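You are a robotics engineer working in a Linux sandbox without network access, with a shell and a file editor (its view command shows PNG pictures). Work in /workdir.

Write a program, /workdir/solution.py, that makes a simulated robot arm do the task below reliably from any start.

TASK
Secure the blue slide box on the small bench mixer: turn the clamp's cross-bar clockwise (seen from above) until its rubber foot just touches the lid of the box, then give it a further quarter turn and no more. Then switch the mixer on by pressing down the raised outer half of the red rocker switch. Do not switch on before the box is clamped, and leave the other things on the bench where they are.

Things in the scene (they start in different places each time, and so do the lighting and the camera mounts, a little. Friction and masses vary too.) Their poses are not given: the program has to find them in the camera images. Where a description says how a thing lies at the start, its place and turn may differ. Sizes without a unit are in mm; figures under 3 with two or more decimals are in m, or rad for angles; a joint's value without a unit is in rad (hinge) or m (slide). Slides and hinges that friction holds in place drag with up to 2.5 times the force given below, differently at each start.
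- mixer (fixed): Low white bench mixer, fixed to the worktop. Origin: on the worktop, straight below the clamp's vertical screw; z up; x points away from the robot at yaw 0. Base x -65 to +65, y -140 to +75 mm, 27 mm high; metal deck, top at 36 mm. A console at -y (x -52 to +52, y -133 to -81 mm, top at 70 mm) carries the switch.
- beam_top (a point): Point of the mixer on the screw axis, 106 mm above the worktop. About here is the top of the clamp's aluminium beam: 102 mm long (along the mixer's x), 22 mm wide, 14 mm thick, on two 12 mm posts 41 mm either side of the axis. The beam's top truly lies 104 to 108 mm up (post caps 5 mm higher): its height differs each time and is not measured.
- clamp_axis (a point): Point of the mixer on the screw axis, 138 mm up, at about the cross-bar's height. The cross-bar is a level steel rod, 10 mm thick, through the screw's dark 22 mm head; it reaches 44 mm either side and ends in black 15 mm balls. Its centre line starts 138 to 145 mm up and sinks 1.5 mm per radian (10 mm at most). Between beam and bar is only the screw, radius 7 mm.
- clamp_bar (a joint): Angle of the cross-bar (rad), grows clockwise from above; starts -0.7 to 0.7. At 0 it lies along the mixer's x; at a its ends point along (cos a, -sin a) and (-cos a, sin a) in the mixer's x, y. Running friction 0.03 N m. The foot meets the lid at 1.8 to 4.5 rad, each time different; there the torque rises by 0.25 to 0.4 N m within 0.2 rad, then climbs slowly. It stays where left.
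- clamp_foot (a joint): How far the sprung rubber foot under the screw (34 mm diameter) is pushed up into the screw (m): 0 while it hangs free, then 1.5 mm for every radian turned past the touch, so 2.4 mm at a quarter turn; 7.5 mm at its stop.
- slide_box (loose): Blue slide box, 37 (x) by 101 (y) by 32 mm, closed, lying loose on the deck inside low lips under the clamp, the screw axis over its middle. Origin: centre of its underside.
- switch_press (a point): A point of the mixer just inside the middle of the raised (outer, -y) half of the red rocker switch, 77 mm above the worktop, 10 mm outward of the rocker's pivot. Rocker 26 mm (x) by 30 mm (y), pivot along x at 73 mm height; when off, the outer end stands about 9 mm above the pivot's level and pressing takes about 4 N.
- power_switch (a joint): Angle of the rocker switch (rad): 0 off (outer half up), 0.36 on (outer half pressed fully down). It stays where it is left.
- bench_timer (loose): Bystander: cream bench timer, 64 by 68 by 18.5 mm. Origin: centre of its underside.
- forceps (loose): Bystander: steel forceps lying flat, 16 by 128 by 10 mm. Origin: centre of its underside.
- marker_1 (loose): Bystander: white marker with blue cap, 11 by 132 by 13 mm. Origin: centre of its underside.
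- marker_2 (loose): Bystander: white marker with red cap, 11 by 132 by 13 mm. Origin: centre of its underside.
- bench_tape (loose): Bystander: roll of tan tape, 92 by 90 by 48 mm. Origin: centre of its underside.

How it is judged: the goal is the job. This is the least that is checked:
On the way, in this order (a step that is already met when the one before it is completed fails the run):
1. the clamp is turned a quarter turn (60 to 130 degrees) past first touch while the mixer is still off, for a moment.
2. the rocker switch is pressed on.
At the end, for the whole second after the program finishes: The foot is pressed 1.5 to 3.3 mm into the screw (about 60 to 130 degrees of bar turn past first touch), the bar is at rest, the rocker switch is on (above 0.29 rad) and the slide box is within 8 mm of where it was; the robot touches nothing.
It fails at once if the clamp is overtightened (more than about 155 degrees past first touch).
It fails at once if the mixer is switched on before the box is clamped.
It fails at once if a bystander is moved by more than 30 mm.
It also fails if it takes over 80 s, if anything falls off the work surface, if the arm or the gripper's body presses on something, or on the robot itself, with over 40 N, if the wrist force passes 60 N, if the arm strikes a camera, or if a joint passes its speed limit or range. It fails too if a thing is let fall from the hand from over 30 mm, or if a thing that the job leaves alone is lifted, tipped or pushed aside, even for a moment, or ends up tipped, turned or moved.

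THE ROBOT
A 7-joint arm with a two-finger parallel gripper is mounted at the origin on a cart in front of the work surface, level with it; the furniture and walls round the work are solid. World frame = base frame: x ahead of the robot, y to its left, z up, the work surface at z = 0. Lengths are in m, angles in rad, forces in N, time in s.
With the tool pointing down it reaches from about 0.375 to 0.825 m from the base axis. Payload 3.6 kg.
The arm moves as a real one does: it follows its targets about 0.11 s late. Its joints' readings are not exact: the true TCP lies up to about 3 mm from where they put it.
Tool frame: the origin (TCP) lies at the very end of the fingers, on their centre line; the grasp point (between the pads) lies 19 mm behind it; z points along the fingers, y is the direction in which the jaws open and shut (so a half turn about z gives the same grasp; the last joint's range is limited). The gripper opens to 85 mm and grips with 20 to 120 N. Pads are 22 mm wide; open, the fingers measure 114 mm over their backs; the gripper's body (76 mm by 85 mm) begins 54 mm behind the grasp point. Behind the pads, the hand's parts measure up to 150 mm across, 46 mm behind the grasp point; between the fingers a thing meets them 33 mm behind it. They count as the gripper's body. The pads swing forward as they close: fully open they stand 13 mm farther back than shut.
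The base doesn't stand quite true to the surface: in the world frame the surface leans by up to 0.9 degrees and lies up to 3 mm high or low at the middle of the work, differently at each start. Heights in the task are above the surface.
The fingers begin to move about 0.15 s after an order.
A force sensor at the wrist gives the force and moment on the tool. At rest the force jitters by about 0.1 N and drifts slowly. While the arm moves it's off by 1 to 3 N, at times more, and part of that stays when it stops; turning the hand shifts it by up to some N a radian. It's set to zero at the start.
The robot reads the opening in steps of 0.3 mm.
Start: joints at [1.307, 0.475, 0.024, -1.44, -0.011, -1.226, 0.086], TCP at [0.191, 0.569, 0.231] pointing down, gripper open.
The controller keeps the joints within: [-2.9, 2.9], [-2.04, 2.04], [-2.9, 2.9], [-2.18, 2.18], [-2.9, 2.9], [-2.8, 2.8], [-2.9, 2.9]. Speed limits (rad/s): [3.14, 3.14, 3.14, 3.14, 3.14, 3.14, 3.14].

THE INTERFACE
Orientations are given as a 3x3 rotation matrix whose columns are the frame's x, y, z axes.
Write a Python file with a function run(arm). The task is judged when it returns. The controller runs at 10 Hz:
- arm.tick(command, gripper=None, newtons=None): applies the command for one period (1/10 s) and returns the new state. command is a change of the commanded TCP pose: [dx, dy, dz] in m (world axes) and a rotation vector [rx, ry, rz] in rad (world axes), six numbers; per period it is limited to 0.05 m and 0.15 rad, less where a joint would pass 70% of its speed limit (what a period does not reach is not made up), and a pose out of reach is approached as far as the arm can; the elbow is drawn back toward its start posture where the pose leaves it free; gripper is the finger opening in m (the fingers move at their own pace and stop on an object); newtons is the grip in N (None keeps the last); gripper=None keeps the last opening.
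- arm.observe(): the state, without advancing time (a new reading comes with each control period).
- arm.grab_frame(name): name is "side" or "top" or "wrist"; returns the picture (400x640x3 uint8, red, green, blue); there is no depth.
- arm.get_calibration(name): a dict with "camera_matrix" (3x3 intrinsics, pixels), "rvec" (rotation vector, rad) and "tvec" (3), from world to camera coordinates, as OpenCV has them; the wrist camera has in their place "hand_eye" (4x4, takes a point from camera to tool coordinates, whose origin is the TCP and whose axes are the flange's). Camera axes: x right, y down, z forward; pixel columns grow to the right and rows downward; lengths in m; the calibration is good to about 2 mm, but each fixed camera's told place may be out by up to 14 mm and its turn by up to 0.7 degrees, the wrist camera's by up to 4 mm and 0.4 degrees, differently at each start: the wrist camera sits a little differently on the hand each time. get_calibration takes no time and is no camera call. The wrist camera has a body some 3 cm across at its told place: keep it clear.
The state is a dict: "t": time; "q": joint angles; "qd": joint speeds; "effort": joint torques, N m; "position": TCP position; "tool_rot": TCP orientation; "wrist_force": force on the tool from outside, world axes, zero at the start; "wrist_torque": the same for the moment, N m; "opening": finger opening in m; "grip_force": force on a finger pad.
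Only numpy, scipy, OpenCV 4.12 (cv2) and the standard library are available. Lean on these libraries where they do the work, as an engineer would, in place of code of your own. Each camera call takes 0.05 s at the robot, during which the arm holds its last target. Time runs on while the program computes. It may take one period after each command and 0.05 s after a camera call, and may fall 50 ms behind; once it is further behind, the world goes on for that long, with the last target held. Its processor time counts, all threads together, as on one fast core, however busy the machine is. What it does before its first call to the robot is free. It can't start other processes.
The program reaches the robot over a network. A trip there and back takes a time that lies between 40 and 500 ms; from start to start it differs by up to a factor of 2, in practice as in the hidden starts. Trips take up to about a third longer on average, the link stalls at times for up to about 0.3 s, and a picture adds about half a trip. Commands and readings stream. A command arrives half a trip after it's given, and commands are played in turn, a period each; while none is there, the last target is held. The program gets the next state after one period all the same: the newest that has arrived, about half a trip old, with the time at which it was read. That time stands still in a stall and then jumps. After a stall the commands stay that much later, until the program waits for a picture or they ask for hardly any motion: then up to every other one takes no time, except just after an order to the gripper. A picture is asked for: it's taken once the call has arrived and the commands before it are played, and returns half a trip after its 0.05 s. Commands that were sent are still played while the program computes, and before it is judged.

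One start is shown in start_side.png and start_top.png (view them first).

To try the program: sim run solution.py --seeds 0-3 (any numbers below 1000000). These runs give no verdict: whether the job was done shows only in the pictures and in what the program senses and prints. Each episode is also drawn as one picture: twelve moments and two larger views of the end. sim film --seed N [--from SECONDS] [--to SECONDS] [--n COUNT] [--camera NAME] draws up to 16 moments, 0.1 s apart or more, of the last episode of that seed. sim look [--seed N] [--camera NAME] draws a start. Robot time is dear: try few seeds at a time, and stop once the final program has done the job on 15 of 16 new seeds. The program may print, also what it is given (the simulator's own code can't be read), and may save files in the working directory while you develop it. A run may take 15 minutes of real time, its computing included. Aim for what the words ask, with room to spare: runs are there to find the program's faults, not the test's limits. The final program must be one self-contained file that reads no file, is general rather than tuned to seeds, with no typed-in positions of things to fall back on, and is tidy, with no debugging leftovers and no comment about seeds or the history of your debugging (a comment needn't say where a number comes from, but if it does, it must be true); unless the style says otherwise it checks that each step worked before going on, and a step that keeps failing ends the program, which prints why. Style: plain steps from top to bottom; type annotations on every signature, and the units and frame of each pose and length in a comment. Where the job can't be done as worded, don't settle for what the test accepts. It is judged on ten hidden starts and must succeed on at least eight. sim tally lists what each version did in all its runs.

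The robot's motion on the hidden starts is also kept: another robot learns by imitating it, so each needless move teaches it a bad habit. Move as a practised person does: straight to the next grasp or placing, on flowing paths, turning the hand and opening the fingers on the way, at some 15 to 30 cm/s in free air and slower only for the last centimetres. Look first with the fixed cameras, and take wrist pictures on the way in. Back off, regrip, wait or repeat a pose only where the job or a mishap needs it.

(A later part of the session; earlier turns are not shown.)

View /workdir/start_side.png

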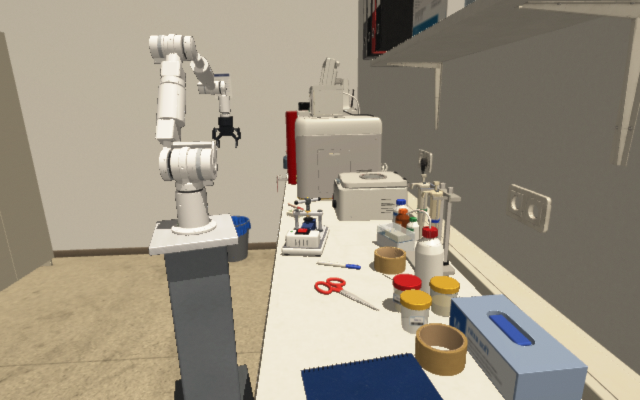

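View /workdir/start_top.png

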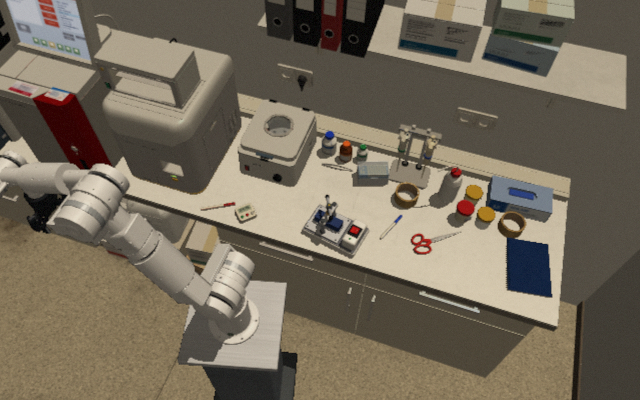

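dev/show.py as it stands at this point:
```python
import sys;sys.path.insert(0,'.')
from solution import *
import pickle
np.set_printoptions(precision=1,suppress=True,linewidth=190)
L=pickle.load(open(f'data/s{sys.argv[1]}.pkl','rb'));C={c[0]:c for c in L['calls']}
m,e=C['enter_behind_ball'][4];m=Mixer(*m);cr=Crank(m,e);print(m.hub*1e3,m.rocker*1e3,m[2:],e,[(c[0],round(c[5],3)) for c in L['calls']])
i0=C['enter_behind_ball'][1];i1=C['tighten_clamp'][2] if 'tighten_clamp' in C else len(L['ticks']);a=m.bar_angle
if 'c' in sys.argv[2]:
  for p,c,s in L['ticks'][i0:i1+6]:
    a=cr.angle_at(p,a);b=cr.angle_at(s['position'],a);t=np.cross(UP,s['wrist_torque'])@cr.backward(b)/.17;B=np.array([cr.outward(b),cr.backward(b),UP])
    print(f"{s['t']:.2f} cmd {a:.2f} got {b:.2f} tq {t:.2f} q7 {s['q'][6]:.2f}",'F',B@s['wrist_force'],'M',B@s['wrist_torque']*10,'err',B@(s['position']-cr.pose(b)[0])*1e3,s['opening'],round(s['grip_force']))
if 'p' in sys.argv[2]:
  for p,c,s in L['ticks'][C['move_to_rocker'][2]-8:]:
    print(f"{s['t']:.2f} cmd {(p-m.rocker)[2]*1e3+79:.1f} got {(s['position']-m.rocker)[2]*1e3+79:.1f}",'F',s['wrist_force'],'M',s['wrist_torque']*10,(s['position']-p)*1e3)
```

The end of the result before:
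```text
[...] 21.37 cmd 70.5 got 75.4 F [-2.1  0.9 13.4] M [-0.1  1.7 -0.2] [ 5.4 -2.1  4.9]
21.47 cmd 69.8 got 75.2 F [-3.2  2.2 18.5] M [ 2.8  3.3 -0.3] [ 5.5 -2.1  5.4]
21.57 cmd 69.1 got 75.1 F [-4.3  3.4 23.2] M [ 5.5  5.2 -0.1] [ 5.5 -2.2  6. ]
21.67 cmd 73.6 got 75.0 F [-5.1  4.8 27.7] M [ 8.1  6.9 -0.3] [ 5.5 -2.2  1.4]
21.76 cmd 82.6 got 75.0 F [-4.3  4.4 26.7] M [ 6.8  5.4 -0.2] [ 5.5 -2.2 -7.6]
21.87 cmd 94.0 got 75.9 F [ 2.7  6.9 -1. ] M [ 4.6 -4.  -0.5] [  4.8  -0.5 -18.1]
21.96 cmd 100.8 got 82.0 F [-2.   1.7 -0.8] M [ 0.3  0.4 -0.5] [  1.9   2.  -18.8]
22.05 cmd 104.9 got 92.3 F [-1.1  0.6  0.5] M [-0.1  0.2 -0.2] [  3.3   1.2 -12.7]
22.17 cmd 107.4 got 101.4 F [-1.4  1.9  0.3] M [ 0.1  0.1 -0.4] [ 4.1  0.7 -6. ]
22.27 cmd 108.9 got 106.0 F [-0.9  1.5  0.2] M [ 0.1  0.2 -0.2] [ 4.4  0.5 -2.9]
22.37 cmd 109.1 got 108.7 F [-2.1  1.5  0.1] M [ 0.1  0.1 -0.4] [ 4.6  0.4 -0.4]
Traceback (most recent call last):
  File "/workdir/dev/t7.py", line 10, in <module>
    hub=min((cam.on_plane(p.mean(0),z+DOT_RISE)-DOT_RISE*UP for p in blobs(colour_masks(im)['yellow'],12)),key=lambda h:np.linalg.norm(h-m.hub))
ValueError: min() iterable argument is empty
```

```bash
cd /workdir; cat > dev/t8.py <<'E'
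import pickle,cv2,numpy as np
np.set_printoptions(precision=1,suppress=True,linewidth=190)
for n in('d0','d1'):
    L=pickle.load(open(f'data/s{n}.pkl','rb'));C={c[0]:c for c in L['calls']};i=C['enter_behind_ball'][1]
    off=np.array([.1914,.5686,.2312])-(L['ticks'][0][0]-L['ticks'][0][1][:3]);g=L['ticks'][i-1][0]+off
    for k in range(i-7,i+3):
        if k==i: s=L['pics'][2][2];print('PIC',s['t'],(s['position']-g)*1e3)
        p,c,s=L['ticks'][k];print(s['t'],(p+off-g)*1e3,(s['position']-g)*1e3)
cv2.imwrite('data/m.png',np.vstack([np.hstack([L['pics'][k][1][...,::-1] for k in r]) for r in((2,3,4),(5,6,-2))]))
E
python3 dev/t8.py; python3 dev/show.py d1 c | cut -c1-120 | head -60
```

View /workdir/data/m.png

```text
3.7417 [-3.9 22.5 -0. ] [-11.7  52.9   1.6]
3.8333 [-2.2 12.7 -0. ] [-10.1  32.6   1.6]
3.9417 [-1.2  6.9 -0. ] [-7.4 17.3  1.6]
4.0333 [-0.6  3.3 -0. ] [-5.1  9.6  1.4]
4.1417 [-0.2  1.2 -0. ] [-2.7  4.8  0.9]
4.2417 [0. 0. 0.] [-1.3  2.3  0.5]
4.3417 [0. 0. 0.] [-0.5  0.9  0.3]
PIC 4.4917 [ 0.1  0.2 -0.1]
4.5917 [ 0.5  3.8 -2.4] [ 0.4  0.3 -0.2]
4.6833 [ 1.5 11.4 -7.1] [ 1.3  1.  -0.7]
4.7917 [  2.9  22.6 -14.5] [ 1.2  5.5 -5.9]
3.6583 [-1.7 17.4 -0. ] [-10.4  45.7   1.7]
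3.7667 [-0.9  9.6 -0. ] [-7.4 26.2  1.6]
3.8583 [-0.5  5.  -0. ] [-6.3 15.   1.6]
3.95 [-0.2  2.2 -0. ] [-4.4  8.1  1.4]
4.0583 [-0.   0.5 -0. ] [-2.4  3.9  0.9]
4.1583 [0. 0. 0.] [-1.2  1.8  0.5]
4.2583 [0. 0. 0.] [-0.5  0.7  0.3]
PIC 4.4167 [ 0.2  0.2 -0.3]
4.525 [-3.   0.7 -3.3] [ 0.4  0.1 -0.4]
4.625 [-8.9  2.1 -9.9] [ 0.  -0.1 -1.8]
4.7083 [-17.6   4.2 -20.1] [-3.6  0.9 -6.2]
[ 425.9 -234.2  142. ] [ 453.3 -335.6   79.1] (0.26362410354708626, -0.24798518175783163) 3.141592653589793 [('locate_mi
4.53 cmd -1.35 got -1.43 tq -0.08 q7 -2.69 F [-1.1  0.8 -0. ] M [-0.1 -0.  -0.2] err [23.  10.3 98.4] 0.0 0
4.62 cmd -1.26 got -1.43 tq 0.23 q7 -2.69 F [-0.4  1.8  0.6] M [ 0.4 -0.3  0. ] err [23.1 10.2 97. ] 0.0 0
4.71 cmd -1.14 got -1.39 tq 0.06 q7 -2.69 F [ 0.4  1.2 -0.1] M [ 0.1  0.1 -0.1] err [20.7  9.  92.6] 0.0 0
4.83 cmd -0.96 got -1.31 tq -0.00 q7 -2.69 F [-1.4  0.8 -0. ] M [-0.   0.  -0.1] err [16.2  6.8 84.6] 0.0 0
4.92 cmd -0.79 got -1.19 tq -0.04 q7 -2.69 F [-1.2  0.1 -0.1] M [-0.1 -0.  -0.1] err [12.   4.9 74.8] 0.0 0
5.03 cmd -0.67 got -1.02 tq -0.01 q7 -2.70 F [-0.3  0.1  0.4] M [-0.   0.1 -0.1] err [ 7.6  3.  60.1] 0.0 0
5.12 cmd -0.64 got -0.84 tq -0.24 q7 -2.70 F [-0.6  0.2  0.4] M [-0.4  0.1 -0.2] err [ 5.4  2.2 46.1] 0.0 0
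5.22 cmd -0.58 got -0.77 tq -0.14 q7 -2.70 F [-1.4 -0.5 -0.2] M [-0.2 -0.1  0. ] err [ 4.8  2.  32.3] 0.0 0
5.32 cmd -0.49 got -0.71 tq 0.04 q7 -2.71 F [-0.4 -0.4  0.3] M [ 0.1 -0.  -0.2] err [ 3.6  1.4 18.3] 0.0 0
5.42 cmd -0.45 got -0.64 tq -0.02 q7 -2.71 F [-0.9  0.  -1.1] M [-0. -0. -0.] err [1.3 0.5 8.5] 0.0 0
5.52 cmd -0.38 got -0.58 tq -0.15 q7 -2.70 F [-0.9 -0.4  0.4] M [-0.3 -0.  -0.1] err [-0.1 -0.1  4.1] 0.0 0
5.61 cmd -0.31 got -0.53 tq 0.00 q7 -2.70 F [-1.1 -0.6 -0.2] M [ 0.  -0.1 -0.3] err [-1.5 -0.7  1.3] 0.0 0
5.72 cmd -0.24 got -0.44 tq 0.02 q7 -2.70 F [-0.9 -0.6 -0.2] M [ 0.  -0.1 -0.1] err [-2.7 -1.2  0. ] 0.0 0
5.83 cmd -0.14 got -0.37 tq -0.02 q7 -2.70 F [-0.8 -0.4  0.1] M [-0.  -0.  -0.1] err [-3.1 -1.3  0.4] 0.0 0
5.92 cmd -0.01 got -0.30 tq -0.08 q7 -2.70 F [-0.7 -0.9 -0.4] M [-0.1  0.  -0.1] err [-3.3 -1.3  0.8] 0.0 0
6.03 cmd 0.13 got -0.21 tq 0.75 q7 -2.70 F [-1.4  0.2 -0.1] M [ 1.3  1.1 -0.4] err [-3.2 -1.2  1.2] -0.0 0
6.12 cmd 0.13 got -0.08 tq 0.69 q7 -2.70 F [-2.  -0.5 -0.1] M [ 1.2  1.6 -0.3] err [-3.3 -1.3  1.4] 0.0 0
6.21 cmd 0.13 got 0.03 tq 0.64 q7 -2.70 F [-1.  -0.7 -0.2] M [ 1.1  1.  -0.2] err [-4.  -1.7  1.6] 0.0 0
6.33 cmd 0.13 got 0.07 tq 0.59 q7 -2.70 F [-0.3 -0.3 -0.1] M [ 1.  -0.7 -0.1] err [-5.  -2.1  1.6] -0.0 0
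6.58 cmd 0.18 got 0.07 tq -0.07 q7 -2.70 F [-0.5 -0.9  0.1] M [-0.1  0.1 -0.1] err [-4.2 -1.8  1.5] 0.0 0
6.67 cmd 0.26 got 0.08 tq 0.55 q7 -2.70 F [-1.7 -0.1  0.2] M [ 0.9  1.9 -0.2] err [-3.7 -1.5  1.5] 0.0 0
6.78 cmd 0.36 got 0.13 tq 0.55 q7 -2.70 F [-1.8 -0.4 -0.1] M [ 0.9  2.5 -0.2] err [-3.4 -1.3  1.6] 0.0 1
6.87 cmd 0.50 got 0.21 tq 0.65 q7 -2.70 F [-2.8 -0.6 -0.1] M [ 1.1  2.9 -0.4] err [-3.5 -1.2  1.6] 0.0 1
6.97 cmd 0.63 got 0.35 tq 0.74 q7 -2.70 F [-0.7 -0.5  0.3] M [ 1.3  1.9 -0.2] err [-3.8 -1.4  1.7] 0.0 0
7.08 cmd 0.64 got 0.51 tq 0.87 q7 -2.70 F [-0.7 -0.3  0.5] M [ 1.5  1.  -0.4] err [-4.1 -1.7  1.7] 0.0 0
7.18 cmd 0.64 got 0.62 tq 0.68 q7 -2.70 F [ 0.1 -0.5 -0.4] M [ 1.2  0.8 -0.2] err [-4.7 -2.1  1.8] -0.0 0
7.28 cmd 0.64 got 0.68 tq 0.63 q7 -2.70 F [-0.8 -0.3 -0.1] M [ 1.1  0.8 -0.2] err [-5.4 -2.5  1.8] -0.0 0
7.54 cmd 0.69 got 0.67 tq 0.05 q7 -2.70 F [ 0.2 -0.9  0.1] M [ 0.1 -0.2 -0.2] err [-5.  -2.2  1.6] 0.0 0
7.63 cmd 0.77 got 0.66 tq 0.05 q7 -2.70 F [ 0.2 -1.1  0. ] M [ 0.1 -0.1 -0.2] err [-4.5 -1.9  1.6] 0.0 0
7.74 cmd 0.88 got 0.67 tq 0.65 q7 -2.70 F [-0.1  0.5  0.8] M [ 1.1 -0.1 -0.2] err [-3.1 -1.3  1.5] 0.0 0
7.84 cmd 1.01 got 0.76 tq 0.78 q7 -2.70 F [-0.5 -0.7  0.2] M [ 1.3  2.5 -0.2] err [-3.8 -1.6  1.7] 0.0 1
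7.95 cmd 1.15 got 0.92 tq 0.78 q7 -2.69 F [-1.1 -0.9  0.7] M [ 1.3  1.7 -0.4] err [-4.2 -1.8  1.8] -0.0 0
8.05 cmd 1.15 got 1.08 tq 0.68 q7 -2.69 F [ 1.1 -0.6 -0.5] M [ 1.2  0.7 -0.3] err [-4.1 -1.8  1.7] -0.0 0
8.15 cmd 1.15 got 1.20 tq 0.49 q7 -2.69 F [-0.4 -0.6  0.3] M [ 0.8  0.8 -0.2] err [-3.9 -1.8  1.8] -0.0 0
8.25 cmd 1.15 got 1.27 tq 0.52 q7 -2.69 F [ 0.4 -0.4 -0. ] M [ 0.9  1.  -0.3] err [-3.7 -1.7  1.8] -0.0 0
8.50 cmd 1.20 got 1.24 tq 0.11 q7 -2.69 F [ 0.5 -1.2  0. ] M [ 0.2 -0.4 -0.2] err [-3.7 -1.7  1.7] 0.0 0
8.59 cmd 1.28 got 1.23 tq -0.07 q7 -2.67 F [ 1.1 -1.2 -0.2] M [-0.1 -0.1 -0.2] err [-3.7 -1.7  1.7] 0.0 0
8.70 cmd 1.39 got 1.21 tq 0.42 q7 -2.62 F [-0.1  0.1 -0.6] M [ 0.7  0.3 -0.1] err [-3.1 -1.4  2.1] 0.0 0
8.80 cmd 1.52 got 1.29 tq 0.34 q7 -2.54 F [-0.1 -0.6 -0.3] M [ 0.6  0.4 -0. ] err [-1.1 -0.5  2.3] -0.0 0
8.90 cmd 1.66 got 1.40 tq 1.15 q7 -2.43 F [ 0.7  1.2 -1.5] M [ 2.  -0.8  0. ] err [-1.1 -0.5  2.4] -0.0 0
8.99 cmd 1.66 got 1.53 tq 1.01 q7 -2.32 F [ 1.   0.7 -0.3] M [ 1.7 -1.7  0.1] err [-1.3 -0.6  2.3] -0.0 0
9.10 cmd 1.66 got 1.66 tq 0.49 q7 -2.22 F [-0.4  0.1 -0. ] M [ 0.8  0.9 -0. ] err [-0.9 -0.4  2.5] -0.0 0
9.20 cmd 1.66 got 1.72 tq 0.68 q7 -2.20 F [ 1.  -0.2  0.5] M [ 1.1 -1.   0. ] err [-0.2 -0.1  2.6] -0.0 0
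9.46 cmd 1.71 got 1.74 tq 0.91 q7 -2.19 F [1.4 0.5 0.2] M [ 1.6 -1.1  0.1] err [-1.3 -0.6  2.1] -0.0 0
9.55 cmd 1.79 got 1.75 tq 0.83 q7 -2.17 F [1.7 0.2 0.6] M [ 1.4 -1.6  0. ] err [-1.8 -0.8  1.8] -0.0 0
9.66 cmd 1.90 got 1.79 tq 0.94 q7 -2.11 F [0.5 0.7 0.2] M [ 1.6 -1.3  0.3] err [-2.9 -1.3  1.7] -0.0 0
9.76 cmd 2.03 got 1.86 tq 1.19 q7 -2.02 F [0.7 0.8 0.9] M [ 2.  -1.1  0.3] err [-3.7 -1.7  1.6] -0.0 0
9.85 cmd 2.17 got 1.99 tq 0.95 q7 -1.91 F [0.1 0.6 0.6] M [ 1.6 -0.3 -0. ] err [-3.6 -1.6  1.6] -0.0 0
9.96 cmd 2.17 got 2.14 tq 0.66 q7 -1.78 F [-0.3  1.  -0.5] M [ 1.1  0.9 -0.2] err [-3.4 -1.5  1.6] -0.0 0
10.06 cmd 2.17 got 2.22 tq 0.56 q7 -1.71 F [0.1 0.  0.5] M [1.  0.9 0.1] err [-2.4 -1.1  1.5] -0.0 0
10.16 cmd 2.17 got 2.24 tq 0.63 q7 -1.69 F [-0.8  0.7  0.7] M [ 1.1  1.1 -0. ] err [-1.7 -0.8  1.6] -0.0 0
10.40 cmd 2.22 got 2.26 tq 0.65 q7 -1.69 F [-0.3  0.5  0.2] M [ 1.1  1.  -0.2] err [-1.2 -0.5  1. ] -0.0 0
10.51 cmd 2.30 got 2.28 tq 0.82 q7 -1.66 F [-0.8  0.  -0.6] M [1.4 1.  0. ] err [-0.6 -0.3  1.4] -0.0 0
10.60 cmd 2.41 got 2.33 tq 0.83 q7 -1.61 F [ 0.1 -0.1 -0.4] M [ 1.4  0.5 -0.1] err [-0.3 -0.1  2.2] -0.0 0
10.70 cmd 2.54 got 2.42 tq 0.82 q7 -1.53 F [-1.1  0.9  0.6] M [ 1.4  0.9 -0. ] err [-0.  -0.   2.4] -0.0 0
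10.81 cmd 2.68 got 2.54 tq 0.80 q7 -1.42 F [-1.   2.3 -0.3] M [1.4 1.2 0. ] err [0.4 0.2 2.4] -0.0 0
10.90 cmd 2.68 got 2.66 tq 0.79 q7 -1.31 F [-0.8  1.3  1.2] M [ 1.3  1.5 -0. ] err [0.9 0.4 2.4] -0.0 0
11.01 cmd 2.68 got 2.75 tq 0.58 q7 -1.23 F [-1.3  0.7  0.1] M [1. 1. 0.] err [1.5 0.7 2.3] -0.0 0
11.10 cmd 2.68 got 2.76 tq 0.37 q7 -1.21 F [-1.4  0.6  1.1] M [ 0.6  1.3 -0.2] err [1.8 0.8 2.3] -0.0 0
```

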